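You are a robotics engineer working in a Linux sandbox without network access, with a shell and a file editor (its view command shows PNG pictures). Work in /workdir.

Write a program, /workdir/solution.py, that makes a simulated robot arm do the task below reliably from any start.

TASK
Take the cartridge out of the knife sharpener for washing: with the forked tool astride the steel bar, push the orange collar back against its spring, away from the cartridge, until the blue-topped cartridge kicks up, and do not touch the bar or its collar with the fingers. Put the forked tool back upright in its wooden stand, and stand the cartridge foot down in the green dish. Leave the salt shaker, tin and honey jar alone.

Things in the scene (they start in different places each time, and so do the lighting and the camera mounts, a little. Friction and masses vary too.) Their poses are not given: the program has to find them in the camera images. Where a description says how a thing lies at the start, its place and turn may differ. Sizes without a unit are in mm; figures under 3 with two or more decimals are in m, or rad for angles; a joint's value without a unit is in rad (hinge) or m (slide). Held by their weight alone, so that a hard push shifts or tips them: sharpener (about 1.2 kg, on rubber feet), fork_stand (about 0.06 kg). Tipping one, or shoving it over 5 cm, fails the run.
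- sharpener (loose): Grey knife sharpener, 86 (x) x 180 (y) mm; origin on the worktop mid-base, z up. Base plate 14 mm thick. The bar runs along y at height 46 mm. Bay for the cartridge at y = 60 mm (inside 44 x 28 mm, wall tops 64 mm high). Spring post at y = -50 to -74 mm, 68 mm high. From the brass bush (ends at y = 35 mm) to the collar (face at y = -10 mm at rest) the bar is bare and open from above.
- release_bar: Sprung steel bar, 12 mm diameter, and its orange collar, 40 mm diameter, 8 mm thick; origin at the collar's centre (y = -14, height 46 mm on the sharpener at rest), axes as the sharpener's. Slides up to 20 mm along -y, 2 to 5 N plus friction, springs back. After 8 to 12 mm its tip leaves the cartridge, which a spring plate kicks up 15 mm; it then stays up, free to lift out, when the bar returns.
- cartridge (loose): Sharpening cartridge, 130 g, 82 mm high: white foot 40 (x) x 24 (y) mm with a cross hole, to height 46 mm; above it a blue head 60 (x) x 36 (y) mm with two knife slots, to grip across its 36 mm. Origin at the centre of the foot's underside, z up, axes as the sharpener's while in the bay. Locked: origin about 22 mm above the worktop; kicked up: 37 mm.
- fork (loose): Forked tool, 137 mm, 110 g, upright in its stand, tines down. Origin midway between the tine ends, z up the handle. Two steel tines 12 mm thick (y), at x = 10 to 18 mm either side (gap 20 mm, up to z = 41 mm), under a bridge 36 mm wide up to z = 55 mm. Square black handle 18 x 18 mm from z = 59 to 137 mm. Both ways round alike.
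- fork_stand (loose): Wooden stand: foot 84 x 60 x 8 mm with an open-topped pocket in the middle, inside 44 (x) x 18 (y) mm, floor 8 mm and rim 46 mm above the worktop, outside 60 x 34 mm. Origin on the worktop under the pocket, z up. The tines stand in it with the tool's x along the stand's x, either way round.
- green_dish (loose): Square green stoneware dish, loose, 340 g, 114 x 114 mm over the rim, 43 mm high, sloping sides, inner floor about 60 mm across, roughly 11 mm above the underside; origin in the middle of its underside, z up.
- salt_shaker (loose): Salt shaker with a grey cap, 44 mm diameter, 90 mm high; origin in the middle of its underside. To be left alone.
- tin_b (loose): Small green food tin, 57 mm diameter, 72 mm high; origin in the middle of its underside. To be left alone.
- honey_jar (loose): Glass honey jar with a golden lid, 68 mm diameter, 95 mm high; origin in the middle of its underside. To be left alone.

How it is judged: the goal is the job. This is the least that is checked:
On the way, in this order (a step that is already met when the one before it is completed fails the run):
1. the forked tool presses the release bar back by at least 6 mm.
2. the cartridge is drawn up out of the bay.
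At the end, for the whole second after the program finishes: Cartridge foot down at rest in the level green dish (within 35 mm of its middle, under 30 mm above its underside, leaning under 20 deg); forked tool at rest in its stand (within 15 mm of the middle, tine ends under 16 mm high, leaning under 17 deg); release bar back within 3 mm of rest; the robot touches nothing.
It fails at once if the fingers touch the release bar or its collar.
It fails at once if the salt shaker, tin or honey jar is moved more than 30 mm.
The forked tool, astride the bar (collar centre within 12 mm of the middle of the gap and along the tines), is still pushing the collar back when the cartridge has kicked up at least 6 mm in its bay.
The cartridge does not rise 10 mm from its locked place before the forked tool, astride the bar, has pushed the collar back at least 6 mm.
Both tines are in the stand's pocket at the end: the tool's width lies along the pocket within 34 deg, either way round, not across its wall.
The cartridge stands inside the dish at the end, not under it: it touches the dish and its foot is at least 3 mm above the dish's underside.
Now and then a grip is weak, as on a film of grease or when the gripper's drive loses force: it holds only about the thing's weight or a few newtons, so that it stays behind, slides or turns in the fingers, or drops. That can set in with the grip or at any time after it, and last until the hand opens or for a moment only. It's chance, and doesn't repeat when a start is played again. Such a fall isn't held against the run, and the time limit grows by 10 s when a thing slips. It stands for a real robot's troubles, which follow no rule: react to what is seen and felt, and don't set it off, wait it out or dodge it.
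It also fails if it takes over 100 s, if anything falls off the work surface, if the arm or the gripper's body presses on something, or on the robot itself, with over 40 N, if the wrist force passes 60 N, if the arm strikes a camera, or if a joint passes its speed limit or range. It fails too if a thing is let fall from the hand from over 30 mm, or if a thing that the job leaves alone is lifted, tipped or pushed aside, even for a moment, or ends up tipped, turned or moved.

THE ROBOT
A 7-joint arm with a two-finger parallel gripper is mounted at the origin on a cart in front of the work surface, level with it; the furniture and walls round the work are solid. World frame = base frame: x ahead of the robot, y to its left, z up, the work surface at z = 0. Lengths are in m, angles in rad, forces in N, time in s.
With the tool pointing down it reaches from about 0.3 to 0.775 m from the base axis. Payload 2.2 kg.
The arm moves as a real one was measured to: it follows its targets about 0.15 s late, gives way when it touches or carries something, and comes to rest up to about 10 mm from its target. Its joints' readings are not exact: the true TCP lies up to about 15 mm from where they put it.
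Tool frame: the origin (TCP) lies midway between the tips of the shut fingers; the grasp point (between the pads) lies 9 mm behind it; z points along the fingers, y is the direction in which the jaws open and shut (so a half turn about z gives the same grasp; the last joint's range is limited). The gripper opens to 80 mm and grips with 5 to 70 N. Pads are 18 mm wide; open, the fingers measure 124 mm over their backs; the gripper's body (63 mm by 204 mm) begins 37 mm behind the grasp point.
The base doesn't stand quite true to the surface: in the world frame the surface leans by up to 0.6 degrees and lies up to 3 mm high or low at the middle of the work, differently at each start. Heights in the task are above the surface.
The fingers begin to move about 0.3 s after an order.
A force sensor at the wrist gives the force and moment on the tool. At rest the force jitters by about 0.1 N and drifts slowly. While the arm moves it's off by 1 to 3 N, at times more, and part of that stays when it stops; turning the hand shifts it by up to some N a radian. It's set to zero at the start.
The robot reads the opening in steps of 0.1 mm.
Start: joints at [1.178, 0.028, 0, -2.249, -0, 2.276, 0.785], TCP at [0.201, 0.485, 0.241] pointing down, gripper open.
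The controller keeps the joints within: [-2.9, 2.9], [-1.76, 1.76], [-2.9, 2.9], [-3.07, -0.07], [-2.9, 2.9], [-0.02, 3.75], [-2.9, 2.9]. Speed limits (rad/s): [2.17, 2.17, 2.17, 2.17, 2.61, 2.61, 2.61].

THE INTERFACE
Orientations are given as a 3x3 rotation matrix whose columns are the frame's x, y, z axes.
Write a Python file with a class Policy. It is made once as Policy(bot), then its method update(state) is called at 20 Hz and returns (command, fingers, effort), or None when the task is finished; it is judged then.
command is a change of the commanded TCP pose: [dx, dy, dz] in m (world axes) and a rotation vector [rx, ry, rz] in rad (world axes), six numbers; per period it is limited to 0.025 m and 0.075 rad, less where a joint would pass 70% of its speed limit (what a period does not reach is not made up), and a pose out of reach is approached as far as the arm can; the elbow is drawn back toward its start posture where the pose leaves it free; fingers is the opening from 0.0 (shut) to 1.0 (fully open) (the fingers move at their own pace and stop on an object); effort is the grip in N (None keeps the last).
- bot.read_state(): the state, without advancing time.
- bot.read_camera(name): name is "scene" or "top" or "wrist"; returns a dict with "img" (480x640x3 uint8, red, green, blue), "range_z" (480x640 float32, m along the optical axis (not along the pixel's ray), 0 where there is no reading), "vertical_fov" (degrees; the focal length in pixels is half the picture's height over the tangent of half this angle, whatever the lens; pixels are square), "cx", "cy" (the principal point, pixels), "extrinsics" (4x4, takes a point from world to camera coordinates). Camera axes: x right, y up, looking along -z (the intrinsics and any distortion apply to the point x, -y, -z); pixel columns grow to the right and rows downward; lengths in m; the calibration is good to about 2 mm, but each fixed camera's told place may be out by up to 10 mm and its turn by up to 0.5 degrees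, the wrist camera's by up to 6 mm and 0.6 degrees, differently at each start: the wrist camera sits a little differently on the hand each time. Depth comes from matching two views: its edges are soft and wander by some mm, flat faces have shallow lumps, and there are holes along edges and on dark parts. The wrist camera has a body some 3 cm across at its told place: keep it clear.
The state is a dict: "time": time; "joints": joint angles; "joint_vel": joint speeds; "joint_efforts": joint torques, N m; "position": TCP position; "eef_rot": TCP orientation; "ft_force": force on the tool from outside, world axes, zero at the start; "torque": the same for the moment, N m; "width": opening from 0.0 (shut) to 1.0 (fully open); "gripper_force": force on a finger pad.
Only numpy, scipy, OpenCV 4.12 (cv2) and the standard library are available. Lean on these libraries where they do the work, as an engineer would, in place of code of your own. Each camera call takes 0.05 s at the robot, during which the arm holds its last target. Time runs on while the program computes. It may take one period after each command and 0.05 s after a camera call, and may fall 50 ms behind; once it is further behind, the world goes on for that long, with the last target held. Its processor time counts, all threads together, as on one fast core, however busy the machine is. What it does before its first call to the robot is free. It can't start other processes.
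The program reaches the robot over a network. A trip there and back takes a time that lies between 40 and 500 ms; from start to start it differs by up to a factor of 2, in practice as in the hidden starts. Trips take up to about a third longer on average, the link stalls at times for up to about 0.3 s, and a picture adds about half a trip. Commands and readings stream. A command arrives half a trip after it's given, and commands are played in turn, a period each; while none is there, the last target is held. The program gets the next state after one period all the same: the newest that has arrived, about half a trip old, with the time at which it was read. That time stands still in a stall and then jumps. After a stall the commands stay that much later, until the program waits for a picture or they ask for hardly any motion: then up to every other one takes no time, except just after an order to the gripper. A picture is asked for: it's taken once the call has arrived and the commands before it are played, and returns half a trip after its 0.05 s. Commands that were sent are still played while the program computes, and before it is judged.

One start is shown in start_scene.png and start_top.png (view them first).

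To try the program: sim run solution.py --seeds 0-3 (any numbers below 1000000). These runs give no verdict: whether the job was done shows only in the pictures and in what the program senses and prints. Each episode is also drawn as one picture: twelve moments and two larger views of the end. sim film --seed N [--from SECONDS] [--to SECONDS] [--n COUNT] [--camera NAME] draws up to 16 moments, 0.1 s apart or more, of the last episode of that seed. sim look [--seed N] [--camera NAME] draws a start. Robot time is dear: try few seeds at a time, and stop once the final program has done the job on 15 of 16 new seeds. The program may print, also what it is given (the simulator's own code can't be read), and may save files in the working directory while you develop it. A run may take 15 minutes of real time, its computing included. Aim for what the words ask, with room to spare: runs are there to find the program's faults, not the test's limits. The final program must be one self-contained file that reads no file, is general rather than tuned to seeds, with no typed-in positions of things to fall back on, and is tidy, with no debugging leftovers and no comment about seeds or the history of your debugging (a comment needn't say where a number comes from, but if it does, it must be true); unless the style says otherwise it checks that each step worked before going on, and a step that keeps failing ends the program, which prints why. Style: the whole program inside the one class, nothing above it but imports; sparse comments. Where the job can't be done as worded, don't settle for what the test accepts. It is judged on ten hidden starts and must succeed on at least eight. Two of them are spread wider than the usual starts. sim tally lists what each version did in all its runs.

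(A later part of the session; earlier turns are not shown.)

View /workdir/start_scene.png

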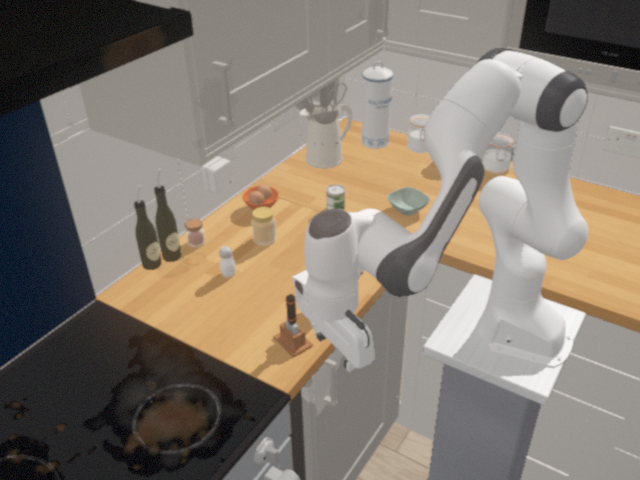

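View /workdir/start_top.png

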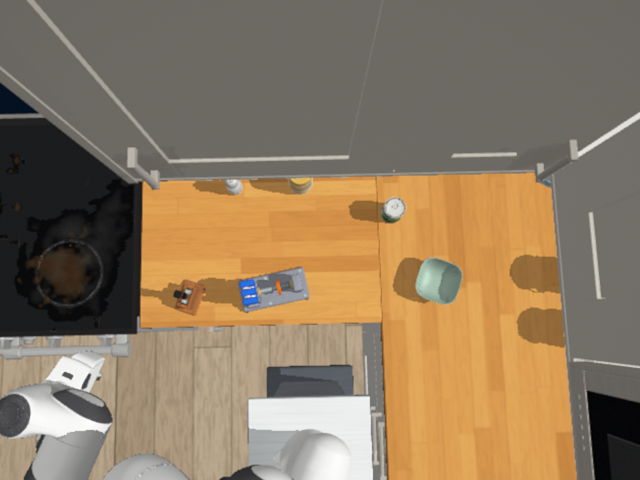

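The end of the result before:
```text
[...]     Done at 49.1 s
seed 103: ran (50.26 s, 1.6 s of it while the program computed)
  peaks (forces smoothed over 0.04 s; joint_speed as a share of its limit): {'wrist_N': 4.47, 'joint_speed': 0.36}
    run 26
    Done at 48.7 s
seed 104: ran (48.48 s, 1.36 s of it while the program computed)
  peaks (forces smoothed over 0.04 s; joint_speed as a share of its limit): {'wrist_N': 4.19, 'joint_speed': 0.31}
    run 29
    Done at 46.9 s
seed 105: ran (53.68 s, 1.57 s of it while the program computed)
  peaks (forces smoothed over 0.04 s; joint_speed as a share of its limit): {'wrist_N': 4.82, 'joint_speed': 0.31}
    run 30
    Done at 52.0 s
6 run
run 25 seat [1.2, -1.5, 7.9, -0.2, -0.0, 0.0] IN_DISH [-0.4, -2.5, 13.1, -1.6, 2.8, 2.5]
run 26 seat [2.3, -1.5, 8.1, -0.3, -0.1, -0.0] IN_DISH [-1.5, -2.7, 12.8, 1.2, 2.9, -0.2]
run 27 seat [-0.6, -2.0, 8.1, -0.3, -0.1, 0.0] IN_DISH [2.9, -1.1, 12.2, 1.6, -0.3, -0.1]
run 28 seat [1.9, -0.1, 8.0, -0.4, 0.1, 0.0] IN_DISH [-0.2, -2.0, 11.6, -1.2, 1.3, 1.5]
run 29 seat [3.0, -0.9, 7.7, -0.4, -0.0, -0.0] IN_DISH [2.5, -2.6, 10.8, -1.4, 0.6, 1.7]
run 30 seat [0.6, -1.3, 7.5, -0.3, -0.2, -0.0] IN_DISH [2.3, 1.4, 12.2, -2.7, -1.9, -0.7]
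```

```bash
cd /workdir && cat -n solution.py | sed -n 1,520p
```

```bash
cd /workdir && cat -n solution.py | sed -n 520,760p
```

```bash
cd /workdir && cat -n solution.py | sed -n 760,1000p; sim tally
```

```text
     1	from itertools import islice, product
     2	from types import SimpleNamespace
     3	
     4	import cv2
     5	import numpy as np
     6	from scipy.spatial import cKDTree
     7	from scipy.spatial.transform import Rotation
     8	
     9	
    10	class Policy:
    11	    """Frees the sharpener's cartridge with the fork, stows the fork and stands the cartridge in the dish."""
    12	
    13	    class Setback(Exception):
    14	        pass
    15	
    16	    DT = 0.05
    17	    GRIP = 60.0
    18	    SPAN = 0.08
    19	    CARRY = 0.135
    20	    UP = np.array([0.0, 0.0, 1.0])
    21	    DOWN = np.diag([1.0, -1.0, -1.0, 1.0])
    22	
    23	    # Modified Denavit-Hartenberg rows: a, d, quarter turns of alpha.
    24	    ARM = [(0, 0.333, 0), (0, 0, -1), (0, 0.316, 1), (0.0825, 0, 1), (-0.0825, 0.384, -1), (0, 0, 1), (0.088, 0, 1)]
    25	    LIMITS = np.array([[-2.9, -1.76, -2.9, -3.07, -2.9, -0.02, -2.9], [2.9, 1.76, 2.9, -0.07, 2.9, 3.75, 2.9]])
    26	    # Joint friction, and the springs in the joints and at the flange that pull the arm to its target.
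    27	    FRICTION = np.array([1.1, 1.6, 0.85, 0.8, 0.9, 0.82, 0.37])
    28	    JOINT_SPRING = np.diag([40, 30, 50, 25, 35, 25, 10])
    29	    FLANGE_SPRING = np.diag([750, 750, 750, 15, 15, 15])
    30	
    31	    # Shapes are unions of rounded boxes: centre, half sizes, edge radius. A thing's last box is the part to grip.
    32	    FORK = np.array([[14, 0, 21, 4, 6, 21, 1], [-14, 0, 21, 4, 6, 21, 1],
    33	                     [0, 0, 48, 18, 6, 7, 1], [0, 0, 98, 9, 9, 39, 3]]) / 1e3
    34	    CARTRIDGE = np.array([[0, 0, 23, 20, 12, 23, 1], [0, 0, 64, 30, 18, 18, 3]]) / 1e3
    35	    STAND = np.array([[0, 0, 4, 42, 30, 4, 1], [0, 13, 27, 30, 4, 19, 1], [0, -13, 27, 30, 4, 19, 1],
    36	                      [26, 0, 27, 4, 17, 19, 1], [-26, 0, 27, 4, 17, 19, 1]]) / 1e3
    37	    SHARPENER = np.array([[0, 0, 8, 43, 90, 6, 3], [0, 12, 46, 6, 29, 6, 6], [0, -62, 41, 21, 12, 27, 4],
    38	                          [0, 60, 39, 28, 20, 25, 2], [0, 60, 27, 36, 15, 14, 2]]) / 1e3
    39	    BAR = np.array([[0, -7, 46, 20, 43, 20, 6]]) / 1e3
    40	    DISH = np.array([[0, 0, 22, 57, 57, 21, 5]]) / 1e3
    41	    PADS = np.array([[0, 44.5, -9, 8.8, 4.5, 9, 0.5], [0, -44.5, -9, 8.8, 4.5, 9, 0.5]]) / 1e3
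    42	    HAND = np.array([[0, 0, -80, 34, 105, 37, 12], [0, 0, -205, 48, 48, 98, 25], [68, -12, -92, 40, 24, 24, 12]]) / 1e3
    43	
    44	    def __init__(self, bot):
    45	        self.bot = bot
    46	        self.state = None
    47	        self.fresh = True
    48	        self.opening = 1.0
    49	        self.bias = np.zeros(6)
    50	        self.windup = np.zeros(7)
    51	        self.idle_force = np.zeros(3)
    52	        self.held = None
    53	        self.in_hand = np.eye(4)
    54	        self.lost_at = None
    55	        self.plan = None
    56	        self.released = False
    57	        self.steps = self.job()
    58	
    59	    def update(self, state):
    60	        self.fresh = self.state is None or state["time"] > self.state["time"]
    61	        self.state = state
    62	        try:
    63	            return next(self.steps), self.opening, self.GRIP
    64	        except StopIteration:
    65	            return None
    66	        except self.Setback as why:
    67	            print(f"Giving up: {why}")
    68	            return None
    69	
    70	    # The job
    71	
    72	    def job(self):
    73	        self.ref = self.last_ref = self.cmd = self.hand()
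    74	        self.calibrate()
    75	        self.survey()
    76	        yield from self.persist(self.use_fork)
    77	        yield from self.persist(self.move_cartridge)
    78	        print(f"Done at {self.state['time']:.1f} s")
    79	
    80	    def persist(self, step, tries=6):
    81	        for _ in range(tries):
    82	            try:
    83	                return (yield from step())
    84	            except self.Setback as why:
    85	                print(f"{self.state['time']:.1f} s: {why}")
    86	                reason = why
    87	        raise self.Setback(f"{step.__name__} failed {tries} times, last because {reason}")
    88	
    89	    def use_fork(self):
    90	        if self.lost_at is not None:
    91	            yield from self.retrieve(self.FORK)
    92	        if self.held is not None:
    93	            yield from self.stow_fork()
    94	        if not self.released:
    95	            yield from self.take_fork()
    96	            yield from self.press_collar()
    97	            yield from self.stow_fork()
    98	
    99	    def take_fork(self):
   100	        self.opening = 0.6
   101	        yield from self.carry(self.over(self.facing(self.stand), 0.19))
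   102	        fork = self.see_stowed_fork(self.look())
   103	        places = [fork @ self.pose([0, 0, 0.055]), self.on_bar(0) @ self.pose([0, 0, 0.07])]
   104	        grips = [self.grip_at(0.11, lean) for lean in (0, -0.09, -0.18, -0.27)]
   105	        grip = self.roomiest(grips, lambda g: [T @ g for T in places], self.overhead, 0.02)
   106	        yield from self.travel(self.shifted(fork @ grip, fork[:3, 2] * 0.055), 0.004)
   107	        fork = self.see_stowed_fork(self.look())
   108	        yield from self.grasp(self.FORK, fork, grip)
   109	        yield from self.slide(self.shifted(self.ref, self.stand[:3, 2] * 0.052), 0.04)
   110	        self.check_hold(self.look())
   111	
   112	    def press_collar(self):
   113	        yield from self.carry(self.holding(self.on_bar(0.012), self.CARRY - 0.01))
   114	        view = self.look()
   115	        self.see_sharpener(view)
   116	        self.released = self.cartridge_is_up(view)
   117	        if self.released:
   118	            return
   119	        self.check_hold(view)
   120	        yield from self.slide(self.holding(self.on_bar(0.012), 0.072), 0.07, 0.003)
   121	        view = self.look()
   122	        self.see_sharpener(view)
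   123	        self.check_hold(view)
   124	        if not (yield from self.lower(self.on_bar(0.012), 0.058, 0.025)):
   125	            raise self.Setback("the fork met something on its way over the bar")
   126	        for stroke in (0.0165, 0.0185, 0.02):
   127	            goal = self.holding(self.on_bar(-0.004 - stroke), 0.025)
   128	            free = yield from self.slide(goal, 0.025, 0.002, guard=12)
   129	            view = self.look()
   130	            self.released = self.cartridge_is_up(view)
   131	            self.see_held(view)
   132	            if self.released or not free or self.grip_is_weak():
   133	                break
   134	        yield from self.slide(self.holding(self.on_bar(0.008), 0.025), 0.04)
   135	        yield from self.slide(self.holding(self.on_bar(0.012), 0.07), 0.07, 0.02)
   136	        if not self.released:
   137	            raise self.Setback("the cartridge did not kick up")
   138	
   139	    def stow_fork(self):
   140	        if np.linalg.norm(self.tip(self.ref)[:2] - self.stand[:2, 3]) > 0.03:
   141	            yield from self.carry(self.holding(self.stand, self.CARRY))
   142	            view = self.look()
   143	            self.see_held(view)
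   144	            self.see_stand(view)
   145	        yield from self.slide(self.holding(self.stand, 0.065), 0.07, 0.003)
   146	        view = self.look()
   147	        self.see_held(view)
   148	        self.see_stand(view)
   149	        if not (yield from self.lower(self.stand, 0.052, 0.008)):
   150	            raise self.Setback("the fork did not go down into its pocket")
   151	        yield from self.let_go(0.6)
   152	        self.lost_at = self.stand[:3, 3]
   153	        yield from self.slide(self.shifted(self.ref, self.stand[:3, 2] * (0.165 - self.altitude(self.ref[:3, 3]))), 0.1)
   154	        self.see_stowed_fork(self.look())
   155	        self.lost_at = None
   156	
   157	    def move_cartridge(self):
   158	        if self.lost_at is not None and (yield from self.retrieve(self.CARTRIDGE)):
   159	            return
   160	        if self.held is None:
   161	            yield from self.take_cartridge()
   162	        yield from self.stand_cartridge()
   163	
   164	    def take_cartridge(self):
   165	        self.opening = 0.85
   166	        yield from self.carry(self.over(self.bay(), 0.17))
   167	        cartridge = self.see_cartridge_in_bay(self.look())
   168	        places = [cartridge, cartridge @ self.pose([0, 0, 0.045])]
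   169	        grips = [self.grip_at(height, lean) for lean in (0, -0.15, 0.15, -0.3, 0.3, -0.45) for height in (0.062, 0.072)]
   170	        around = np.vstack([self.room, self.placed(self.FORK, self.stand @ self.pose([0, 0, 0.008]))])
   171	        grips.append(self.grip_at(0.064, 0, np.pi / 2))
   172	        grip = self.roomiest(grips, lambda g: [T @ g for T in places], around, 0.012)
   173	        self.opening = min(1.0, (self.width_across(self.CARTRIDGE, grip) + 0.032) / self.SPAN)
   174	        yield from self.travel(self.shifted(cartridge @ grip, cartridge[:3, 2] * 0.045), 0.004)
   175	        cartridge = self.see_cartridge_in_bay(self.look())
   176	        yield from self.grasp(self.CARTRIDGE, cartridge, grip)
   177	        if not (yield from self.slide(self.shifted(self.ref, self.sharpener[:3, 2] * 0.042), 0.035, guard=12)):
   178	            yield from self.slide(cartridge @ grip, 0.035, guard=5)
   179	            yield from self.let_go(1.0)
   180	            raise self.Setback("the cartridge sticks in its bay")
   181	        turns = [self.alike(self.dish, cartridge, 4) @ self.pose(turn=[0, 0, a]) for a in (0, 0.4, -0.4, 0.8, -0.8)]
   182	        self.dish = self.roomiest(turns, lambda T: [self.holding(T, 0.011)], around, 0.012)
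   183	        view = self.look()
   184	        self.see_held(view)
   185	        if self.bar_is_stuck(view):
   186	            print("The release bar has not sprung back; the cartridge is in the hand, so it is set down all the same")
   187	
   188	    def stand_cartridge(self):
   189	        way = np.linspace(self.tip(self.ref), self.dish[:3, 3], 20)
   190	        over_fork = np.linalg.norm((way - self.stand[:3, 3])[:, :2], axis=1).min() < 0.08
   191	        above = self.holding(self.dish, 0.16 if over_fork else 0.115)
   192	        yield from self.carry(self.shifted(above, -0.045 * above[:3, 0] * [1, 1, 0]))
   193	        view = self.look()
   194	        self.see_held(view)
   195	        self.see_dish(view)
   196	        spot = self.dish
   197	        # The floor is uneven and the cartridge top-heavy: the fingers cage it until it stands by itself.
   198	        for tries_left in (3, 2, 1, 0):
   199	            yield from self.slide(self.holding(spot, 0.035), 0.08, 0.002)
   200	            self.see_held(self.look())
   201	            yield from self.slide(self.holding(spot, 0.007), 0.025, 0.002, guard=3.5)
   202	            if self.local(self.dish, self.tip(self.hand()))[2] > 0.022:
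   203	                raise self.Setback("the cartridge did not reach the floor of the dish")
   204	            grip = np.linalg.inv(self.in_hand)
   205	            self.held, self.lost_at = None, self.dish[:3, 3]
   206	            for width in np.arange(self.held_width, min(self.held_width + 0.024, self.SPAN), 0.0008):
   207	                self.opening = width / self.SPAN
   208	                yield from self.tick()
   209	            yield from self.fingers_at_rest()
   210	            view = self.look()
   211	            cartridge = self.track(view, self.CARTRIDGE, view.hand @ self.in_hand)
   212	            lean = cartridge[:3, 2] @ spot[:3, :3]
   213	            if not tries_left or (abs(lean[1]) < 0.11 and abs(lean[0]) < 0.17):
   214	                break
   215	            print(f"{self.state['time']:.1f} s: the cartridge leans, trying another spot")
   216	            yield from self.close_on(self.CARTRIDGE, self.hand() @ np.linalg.inv(grip), self.held_width)
   217	            spot = spot @ self.pose([*(0.004 * lean[:2] / np.linalg.norm(lean[:2])), 0], [0, 0, 0.35])
   218	        yield from self.let_go(1.0)
   219	        yield from self.slide(self.shifted(self.ref, self.dish[:3, 2] * 0.08), 0.08)
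   220	        if not self.in_dish(self.track(self.look(), self.CARTRIDGE, cartridge)):
   221	            raise self.Setback("the cartridge is not standing in the dish")
   222	
   223	    def on_bar(self, y):
   224	        return self.facing(self.sharpener @ self.pose([0, y, 0]))
   225	
   226	    def bay(self):
   227	        return self.on_bar(0.06)
   228	
   229	    def in_dish(self, cartridge):
   230	        seat = np.linalg.inv(self.dish) @ cartridge
   231	        return np.linalg.norm(seat[:2, 3]) < 0.028 and seat[2, 3] < 0.024 and seat[2, 2] > 0.97
   232	
   233	    def in_bay(self, cartridge):
   234	        seat = np.linalg.inv(self.bay()) @ cartridge
   235	        return np.linalg.norm(seat[:2, 3]) < 0.012 and seat[2, 3] < 0.045 and seat[2, 2] > 0.975
   236	
   237	    def in_stand(self, fork):
   238	        seat = np.linalg.inv(self.stand) @ fork
   239	        return np.linalg.norm(seat[:2, 3]) < 0.01 and seat[2, 3] < 0.015 and seat[2, 2] > 0.975
   240	
   241	    # Gripping
   242	
   243	    def grip_at(self, height, lean=0.0, side=0.0):
   244	        """Hand pose on a thing, with the middle of the pads at `height` on its axis."""
   245	        pads = self.pose([0, 0, height], [0, 0, side]) @ self.pose(turn=[0, lean, 0])
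   246	        return pads @ self.pose([0, 0, -0.009]) @ self.DOWN
   247	
   248	    def roomiest(self, options, hands, cloud, enough):
   249	        """The first option whose hand poses all stay `enough` off the cloud; failing that, the best."""
   250	        return max(options, key=lambda option: min(enough, *(self.clearance(T, cloud) for T in hands(option))))
   251	
   252	    def grasp(self, shape, thing, grip):
   253	        goal = thing @ grip
   254	        along = (goal - self.ref)[:3, 3]
   255	        yield from self.slide(self.shifted(goal, -0.012 * along / np.linalg.norm(along)), 0.06, 0.002, guard=7)
   256	        yield from self.slide(goal, 0.03, 0.0012, guard=7)
   257	        if np.linalg.norm((goal - self.hand())[:3, 3]) > 0.006:
   258	            raise self.Setback("the fingers met something on the way down")
   259	        yield from self.close_on(shape, thing, self.width_across(shape, grip))
   260	
   261	    @staticmethod
   262	    def width_across(shape, grip):
   263	        return 2 * shape[-1, 3 + np.argmax(abs(grip[:2, 1]))]
   264	
   265	    def close_on(self, shape, thing, width):
   266	        before, self.opening = self.opening, 0.0
   267	        yield from self.fingers_at_rest()
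   268	        if abs(self.state["width"] * self.SPAN - width) > 0.006 or self.grip_is_weak():
   269	            yield from self.let_go(before)
   270	            raise self.Setback("the fingers have no firm hold")
   271	        self.held, self.held_width, self.lost_at = shape, width, None
   272	        self.in_hand = np.linalg.inv(self.hand()) @ thing
   273	        self.in_hand[1, 3] = 0
   274	        self.as_gripped = self.in_hand
   275	
   276	    def let_go(self, opening):
   277	        self.held, self.opening = None, opening
   278	        yield from self.fingers_at_rest()
   279	
   280	    def grip_is_weak(self):
   281	        return self.state["gripper_force"] < 0.75 * self.GRIP
   282	
   283	    def check_hold(self, view):
   284	        self.see_held(view)
   285	        slip = np.linalg.inv(self.as_gripped) @ self.in_hand
   286	        if abs(slip[2, 3]) > 0.012 or slip[2, 2] < 0.985:
   287	            raise self.Setback("the fork has slipped in the fingers")
   288	        if self.grip_is_weak():
   289	            raise self.Setback("the grip on the fork is weak")
   290	
   291	    def lower(self, frame, entry, seat):
   292	        """Line the held thing up at height `entry`, then take it down to `seat`; backs out if it cannot."""
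   293	        above = self.holding(frame, entry + 0.01)
   294	        if (yield from self.slide(self.holding(frame, entry), 0.015, 0.001, guard=5)):
   295	            yield from self.slide(self.holding(frame, seat), 0.03, 0.003, guard=5)
   296	        if self.local(frame, self.tip(self.hand()))[2] < seat + 0.007:
   297	            return True
   298	        yield from self.slide(above, 0.05)
   299	        return False
   300	
   301	    # Picking up what has fallen
   302	
   303	    def retrieve(self, shape):
   304	        """Find a thing that got away and grip it, unless it stands in a holder. True if that is the dish."""
   305	        for _ in range(3):
   306	            if self.held is not None:
   307	                yield from self.lay_down(self.plan.target)
   308	            view, thing = yield from self.search(shape)
   309	            if shape is self.CARTRIDGE and self.in_dish(thing):
   310	                return True
   311	            if self.in_stand(thing) if shape is self.FORK else self.in_bay(thing):
   312	                self.lost_at = None
   313	                return False
   314	            self.plan = self.plan_pick(view, shape, thing)
   315	            yield from self.pick(shape, thing, self.plan)
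   316	            if self.lost_at is None:
   317	                return False
   318	        raise self.Setback("the fallen thing cannot be stood up")
   319	
   320	    def search(self, shape):
   321	        lookout = self.pose([*self.lost_at[:2], 0], [0, 0, np.arctan2(self.lost_at[1], self.lost_at[0]) / 2])
   322	        if self.opening < 0.1:
   323	            yield from self.let_go(0.6)
   324	        for height in (0.22, 0.33):
   325	            yield from self.carry(self.over(lookout, height))
   326	            view = self.look()
   327	            thing = self.locate(view, shape, self.lost_at)
   328	            if thing is not None:
   329	                self.lost_at = thing[:3] @ [*shape[-1, :3], 1]
   330	                return view, thing
   331	        raise self.Setback("the fallen thing is not in view")
   332	
   333	    def pick(self, shape, thing, plan):
   334	        self.opening = self.opening_for(shape, plan.grip) / self.SPAN
   335	        yield from self.carry(self.raised(self.shifted(thing @ plan.grip, plan.back), 0.17))
   336	        # The arm's readings err differently in the new posture, so look again on the way down.
   337	        for share in (1.8, 0.8):
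   338	            yield from self.slide(self.shifted(thing @ plan.grip, share * plan.back), 0.1, 0.004, guard=8)
   339	            moved = self.track(self.look(), shape, thing) - thing
   340	            thing = self.shifted(thing, moved[:3] @ plan.grip[:, 3])
   341	        yield from self.grasp(shape, thing, plan.grip)
   342	        if plan.holder is None:
   343	            self.lost_at = thing[:3, 3]
   344	        elif shape is self.FORK:
   345	            self.stand = plan.holder
   346	        else:
   347	            self.dish = plan.holder
   348	        yield from self.slide(self.shifted(self.ref, plan.back), 0.06, None, guard=15)
   349	        yield from self.slide(self.withdrawn(self.raised(self.ref, self.CARRY)), 0.11)
   350	        self.see_held(self.look())
   351	
   352	    def lay_down(self, target):
   353	        yield from self.carry(self.raised(self.holding(target, 0), self.CARRY))
   354	        top = self.levelled(self.look(), target)
   355	        goal = self.holding(target, 0)
   356	        solids = np.vstack([self.placed(self.held, target), self.placed(self.hand_shape(self.held_width), goal)])
   357	        goal = self.shifted(goal, self.UP * (0.001 - self.local(top, solids)[:, 2].min()))
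   358	        yield from self.slide(self.shifted(goal, 0.015 * self.UP), 0.1, None, guard=8)
   359	        yield from self.slide(goal, 0.03, 0.003, guard=4)
   360	        self.lost_at = goal[:3, 3]
   361	        yield from self.let_go(min(1.0, (self.held_width + 0.022) / self.SPAN))
   362	
   363	    def plan_pick(self, view, shape, thing):
   364	        """A pick after which the thing can be stood in its holder, or else laid where such a pick exists."""
   365	        top = self.worktop(view, thing[:3, 3], 0.2)
   366	        points = view.cloud[view.solid & (self.height(view, top) > 0.006)]
   367	        nearby = self.thinned(points[np.linalg.norm(points - thing[:3, 3], axis=1) < 0.3], 0.004)
   368	        others = self.others(shape)
   369	        holder, turns, seat = (self.stand, 2, 0.008) if shape is self.FORK else (self.dish, 4, 0.011)
   370	        seats = [holder @ self.pose([0, 0, seat], [0, 0, 2 * np.pi * k / turns]) for k in range(turns)]
   371	
   372	        grips = list(self.free_grips(shape, thing, top, nearby))
   373	        plans = list(islice(self.routes(thing, grips, seats, others), 8))
   374	        if plans:
   375	            plan = min(plans, key=lambda plan: plan.cost)
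   376	            plan.holder = plan.target @ self.pose([0, 0, -seat])
   377	            return plan
   378	
   379	        spots = sorted(self.spots, key=lambda spot: np.linalg.norm(spot - thing[:3, 3]))
   380	        for spot, heading in product(spots[:10] if grips else [], (-2.3, -1.6, 3.0, -0.9)):
   381	            ground = self.pose([*spot[:2], top[2, 3]], [0, 0, np.arctan2(spot[1], spot[0]) + heading + np.pi / 2])
   382	            flat = ground @ self.pose([0, 0, shape[-1, 4]], [np.pi / 2, 0, 0]) @ self.pose([0, 0, -0.7 * shape[-1, 2]])
   383	            around = np.vstack([others, self.placed(shape, flat)])
   384	            onward = self.routes(flat, self.free_grips(shape, flat, ground, around, 1), seats, others)
   385	            if len(list(islice(onward, 2))) == 2:
   386	                faces = [flat, flat @ self.pose(turn=[0, 0, np.pi])]
   387	                if shape is self.FORK:
   388	                    faces += [self.shifted(T @ self.pose(turn=[0, 0, np.pi / 2]), 0.009 * self.UP) for T in faces]
   389	                for plan in self.routes(thing, grips, faces, others):
   390	                    return plan
   391	        raise self.Setback("the fallen thing lies where the hand cannot pick it up")
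   392	
   393	    def others(self, shape):
   394	        """Points on the things of the job other than `shape`."""
   395	        other = (self.CARTRIDGE, self.bay(), 0.037) if shape is self.FORK else (self.FORK, self.stand, 0.008)
   396	        return np.vstack([self.placed(other[0], other[1] @ self.pose([0, 0, other[2]])),
   397	                          self.placed(self.SHARPENER, self.sharpener), self.placed(self.BAR, self.sharpener),
   398	                          self.placed(self.STAND, self.stand), self.placed(self.DISH, self.dish)])
   399	
   400	    def free_grips(self, shape, thing, top, nearby, places=None):
   401	        """Grips on the thing as it lies that touch nothing else, the least tilted first."""
   402	        heights = ((0.11, 0.098, 0.122, 0.085, 0.072) if shape is self.FORK else (0.064, 0.071, 0.057))[:places]
   403	        options = []
   404	        for side, lean, height in product(np.arange(4) * np.pi / 2, np.radians(np.arange(-130, 131, 10)), heights):
   405	            hand = thing @ self.grip_at(height, lean, side)
   406	            tilt = np.arccos(np.clip(-hand[2, 2], -1, 1))
   407	            camera_on_top = hand[2, 0] > -0.4
   408	            if tilt < 1.1 and camera_on_top:
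   409	                options.append((tilt ** 2 + min(lean ** 2, 1.3) + 10 * abs(height - heights[0]), hand))
   410	        bar = self.placed(self.BAR, self.sharpener)
   411	        for cost, hand in sorted(options, key=lambda option: option[0]):
   412	            body = self.hand_shape(self.opening_for(shape, np.linalg.inv(thing) @ hand))
   413	            up = self.UP - hand[:3, 1] * hand[2, 1]
   414	            up /= np.linalg.norm(up)
   415	            lowest = self.local(top, self.placed(body, hand))[:, 2].min()
   416	            hand = self.shifted(hand, up * max(0.0025 - lowest, 0))
   417	            if lowest > -0.006 and all(self.clearance(self.shifted(hand, z * up), cloud, body) > margin
   418	                                       for cloud, margin in ((nearby, 0.002), (bar, 0.006), (self.room, 0.015))
   419	                                       for z in (0, 0.02, 0.055)):
   420	                yield SimpleNamespace(cost=cost, grip=np.linalg.inv(thing) @ hand, back=0.055 * up, body=body)
   421	
   422	    def routes(self, thing, grips, targets, others):
   423	        """The pairs of a grip and a target pose for the thing that the arm can carry out."""
   424	        for option in grips:
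   425	            hand, joints = thing @ option.grip, None
   426	            for target in targets:
   427	                low = target @ option.grip
   428	                high = self.withdrawn(self.shifted(low, 0.13 * self.UP))
   429	                if low[2, 2] > -0.48 or low[2, 3] < 0.05 and low[2, 0] < -0.4 or any(
   430	                        self.clearance(T, cloud, option.body) < 0.012
   431	                        for T in (low, high) for cloud in (others, self.room)):
   432	                    continue
   433	                if joints is None:
   434	                    above = self.raised(self.shifted(hand, option.back), 0.17)
   435	                    joints, effort = self.follow(self.state["joints"], [self.ref, self.withdrawn(above), hand],
   436	                                                 np.eye(4)[3])
   437	                if effort == np.inf:
   438	                    break
   439	                route = [hand, self.withdrawn(self.shifted(hand, 0.13 * self.UP)), high, low]
   440	                cost = option.cost + 0.1 * (effort + self.follow(joints, route, np.linalg.inv(option.grip)[:, 3])[1])
   441	                if cost < np.inf:
   442	                    yield SimpleNamespace(cost=cost, grip=option.grip, back=option.back, target=target, holder=None)
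   443	
   444	    def opening_for(self, shape, grip):
   445	        return min(self.width_across(shape, grip) + 0.022, self.SPAN)
   446	
   447	    def hand_shape(self, width):
   448	        fingers = [[0, s * (width / 2 + y), z, x, y, h, 0.001] for s in (1, -1)
   449	                   for x, y, z, h in ((0.009, 0.0075, -0.009, 0.009), (0.012, 0.012, -0.033, 0.013))]
   450	        return np.vstack([self.HAND, fingers])
   451	
   452	    def clearance(self, hand, cloud, body=HAND):
   453	        q = self.local(hand, cloud)
   454	        q = q[(abs(q - [0.03, 0, -0.15]) < [0.14, 0.17, 0.22]).all(1)]
   455	        return self.distance(body, q)[0].min() if len(q) else np.inf
   456	
   457	    @staticmethod
   458	    def placed(shape, T, inset=0.0):
   459	        """A grid of points through the shape at pose T."""
   460	        grid = np.array(list(product(np.linspace(-1, 1, 5), repeat=3)))
   461	        return (shape[:, None, :3] + grid * (shape[:, None, 3:6] - inset)).reshape(-1, 3) @ T[:3, :3].T + T[:3, 3]
   462	
   463	    @staticmethod
   464	    def thinned(points, cell):
   465	        keys = np.floor(points / cell).astype(np.int64) @ [1, 2 ** 20, 2 ** 40]
   466	        return points[np.unique(keys, return_index=True)[1]].astype(float)
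   467	
   468	    # Poses
   469	
   470	    @staticmethod
   471	    def pose(p=(0, 0, 0), turn=(0, 0, 0)):
   472	        T = np.eye(4)
   473	        T[:3, :3] = cv2.Rodrigues(np.array(turn, float))[0]
   474	        T[:3, 3] = p
   475	        return T
   476	
   477	    @staticmethod
   478	    def local(T, points):
   479	        return (points - T[:3, 3]) @ T[:3, :3]
   480	
   481	    @staticmethod
   482	    def shifted(T, by):
   483	        T = T.copy()
   484	        T[:3, 3] += by
   485	        return T
   486	
   487	    @staticmethod
   488	    def twist(A, B):
   489	        return np.r_[(B - A)[:3, 3], Rotation.from_matrix(B[:3, :3] @ A[:3, :3].T).as_rotvec()]
   490	
   491	    def nudged(self, T, twist):
   492	        R = self.pose(turn=twist[3:]) @ T
   493	        R[:3, 3] = T[:3, 3] + twist[:3]
   494	        return R
   495	
   496	    def alike(self, frame, model, symmetry):
   497	        """Of the frame's equivalent turns about z, the one nearest the model."""
   498	        turns = [frame @ self.pose(turn=[0, 0, 2 * np.pi * k / symmetry]) for k in range(symmetry)]
   499	        return max(turns, key=lambda T: T[:3, 0] @ model[:3, 0])
   500	
   501	    def facing(self, frame):
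   502	        """The frame or its half turn, whichever is easier on the wrist."""
   503	        return self.alike(frame, self.pose(turn=[0, 0, 0.2 + np.arctan2(frame[1, 3], frame[0, 3]) / 2]), 2)
   504	
   505	    def over(self, frame, height):
   506	        return frame @ self.pose([0, 0, height]) @ self.DOWN
   507	
   508	    def holding(self, frame, height):
   509	        """Hand pose that has the held thing square to `frame`, `height` up its z axis."""
   510	        return frame @ self.pose([0, 0, height]) @ np.linalg.inv(self.in_hand)
   511	
   512	    def hand(self):
   513	        T = self.pose(self.state["position"])
   514	        T[:3, :3] = self.state["eef_rot"]
   515	        return T
   516	
   517	    def lever(self):
   518	        """The point that is steered, in the hand's frame: the held thing's foot, or else the TCP."""
   519	        return (np.eye(4) if self.held is None else self.in_hand)[:, 3]
   520
```

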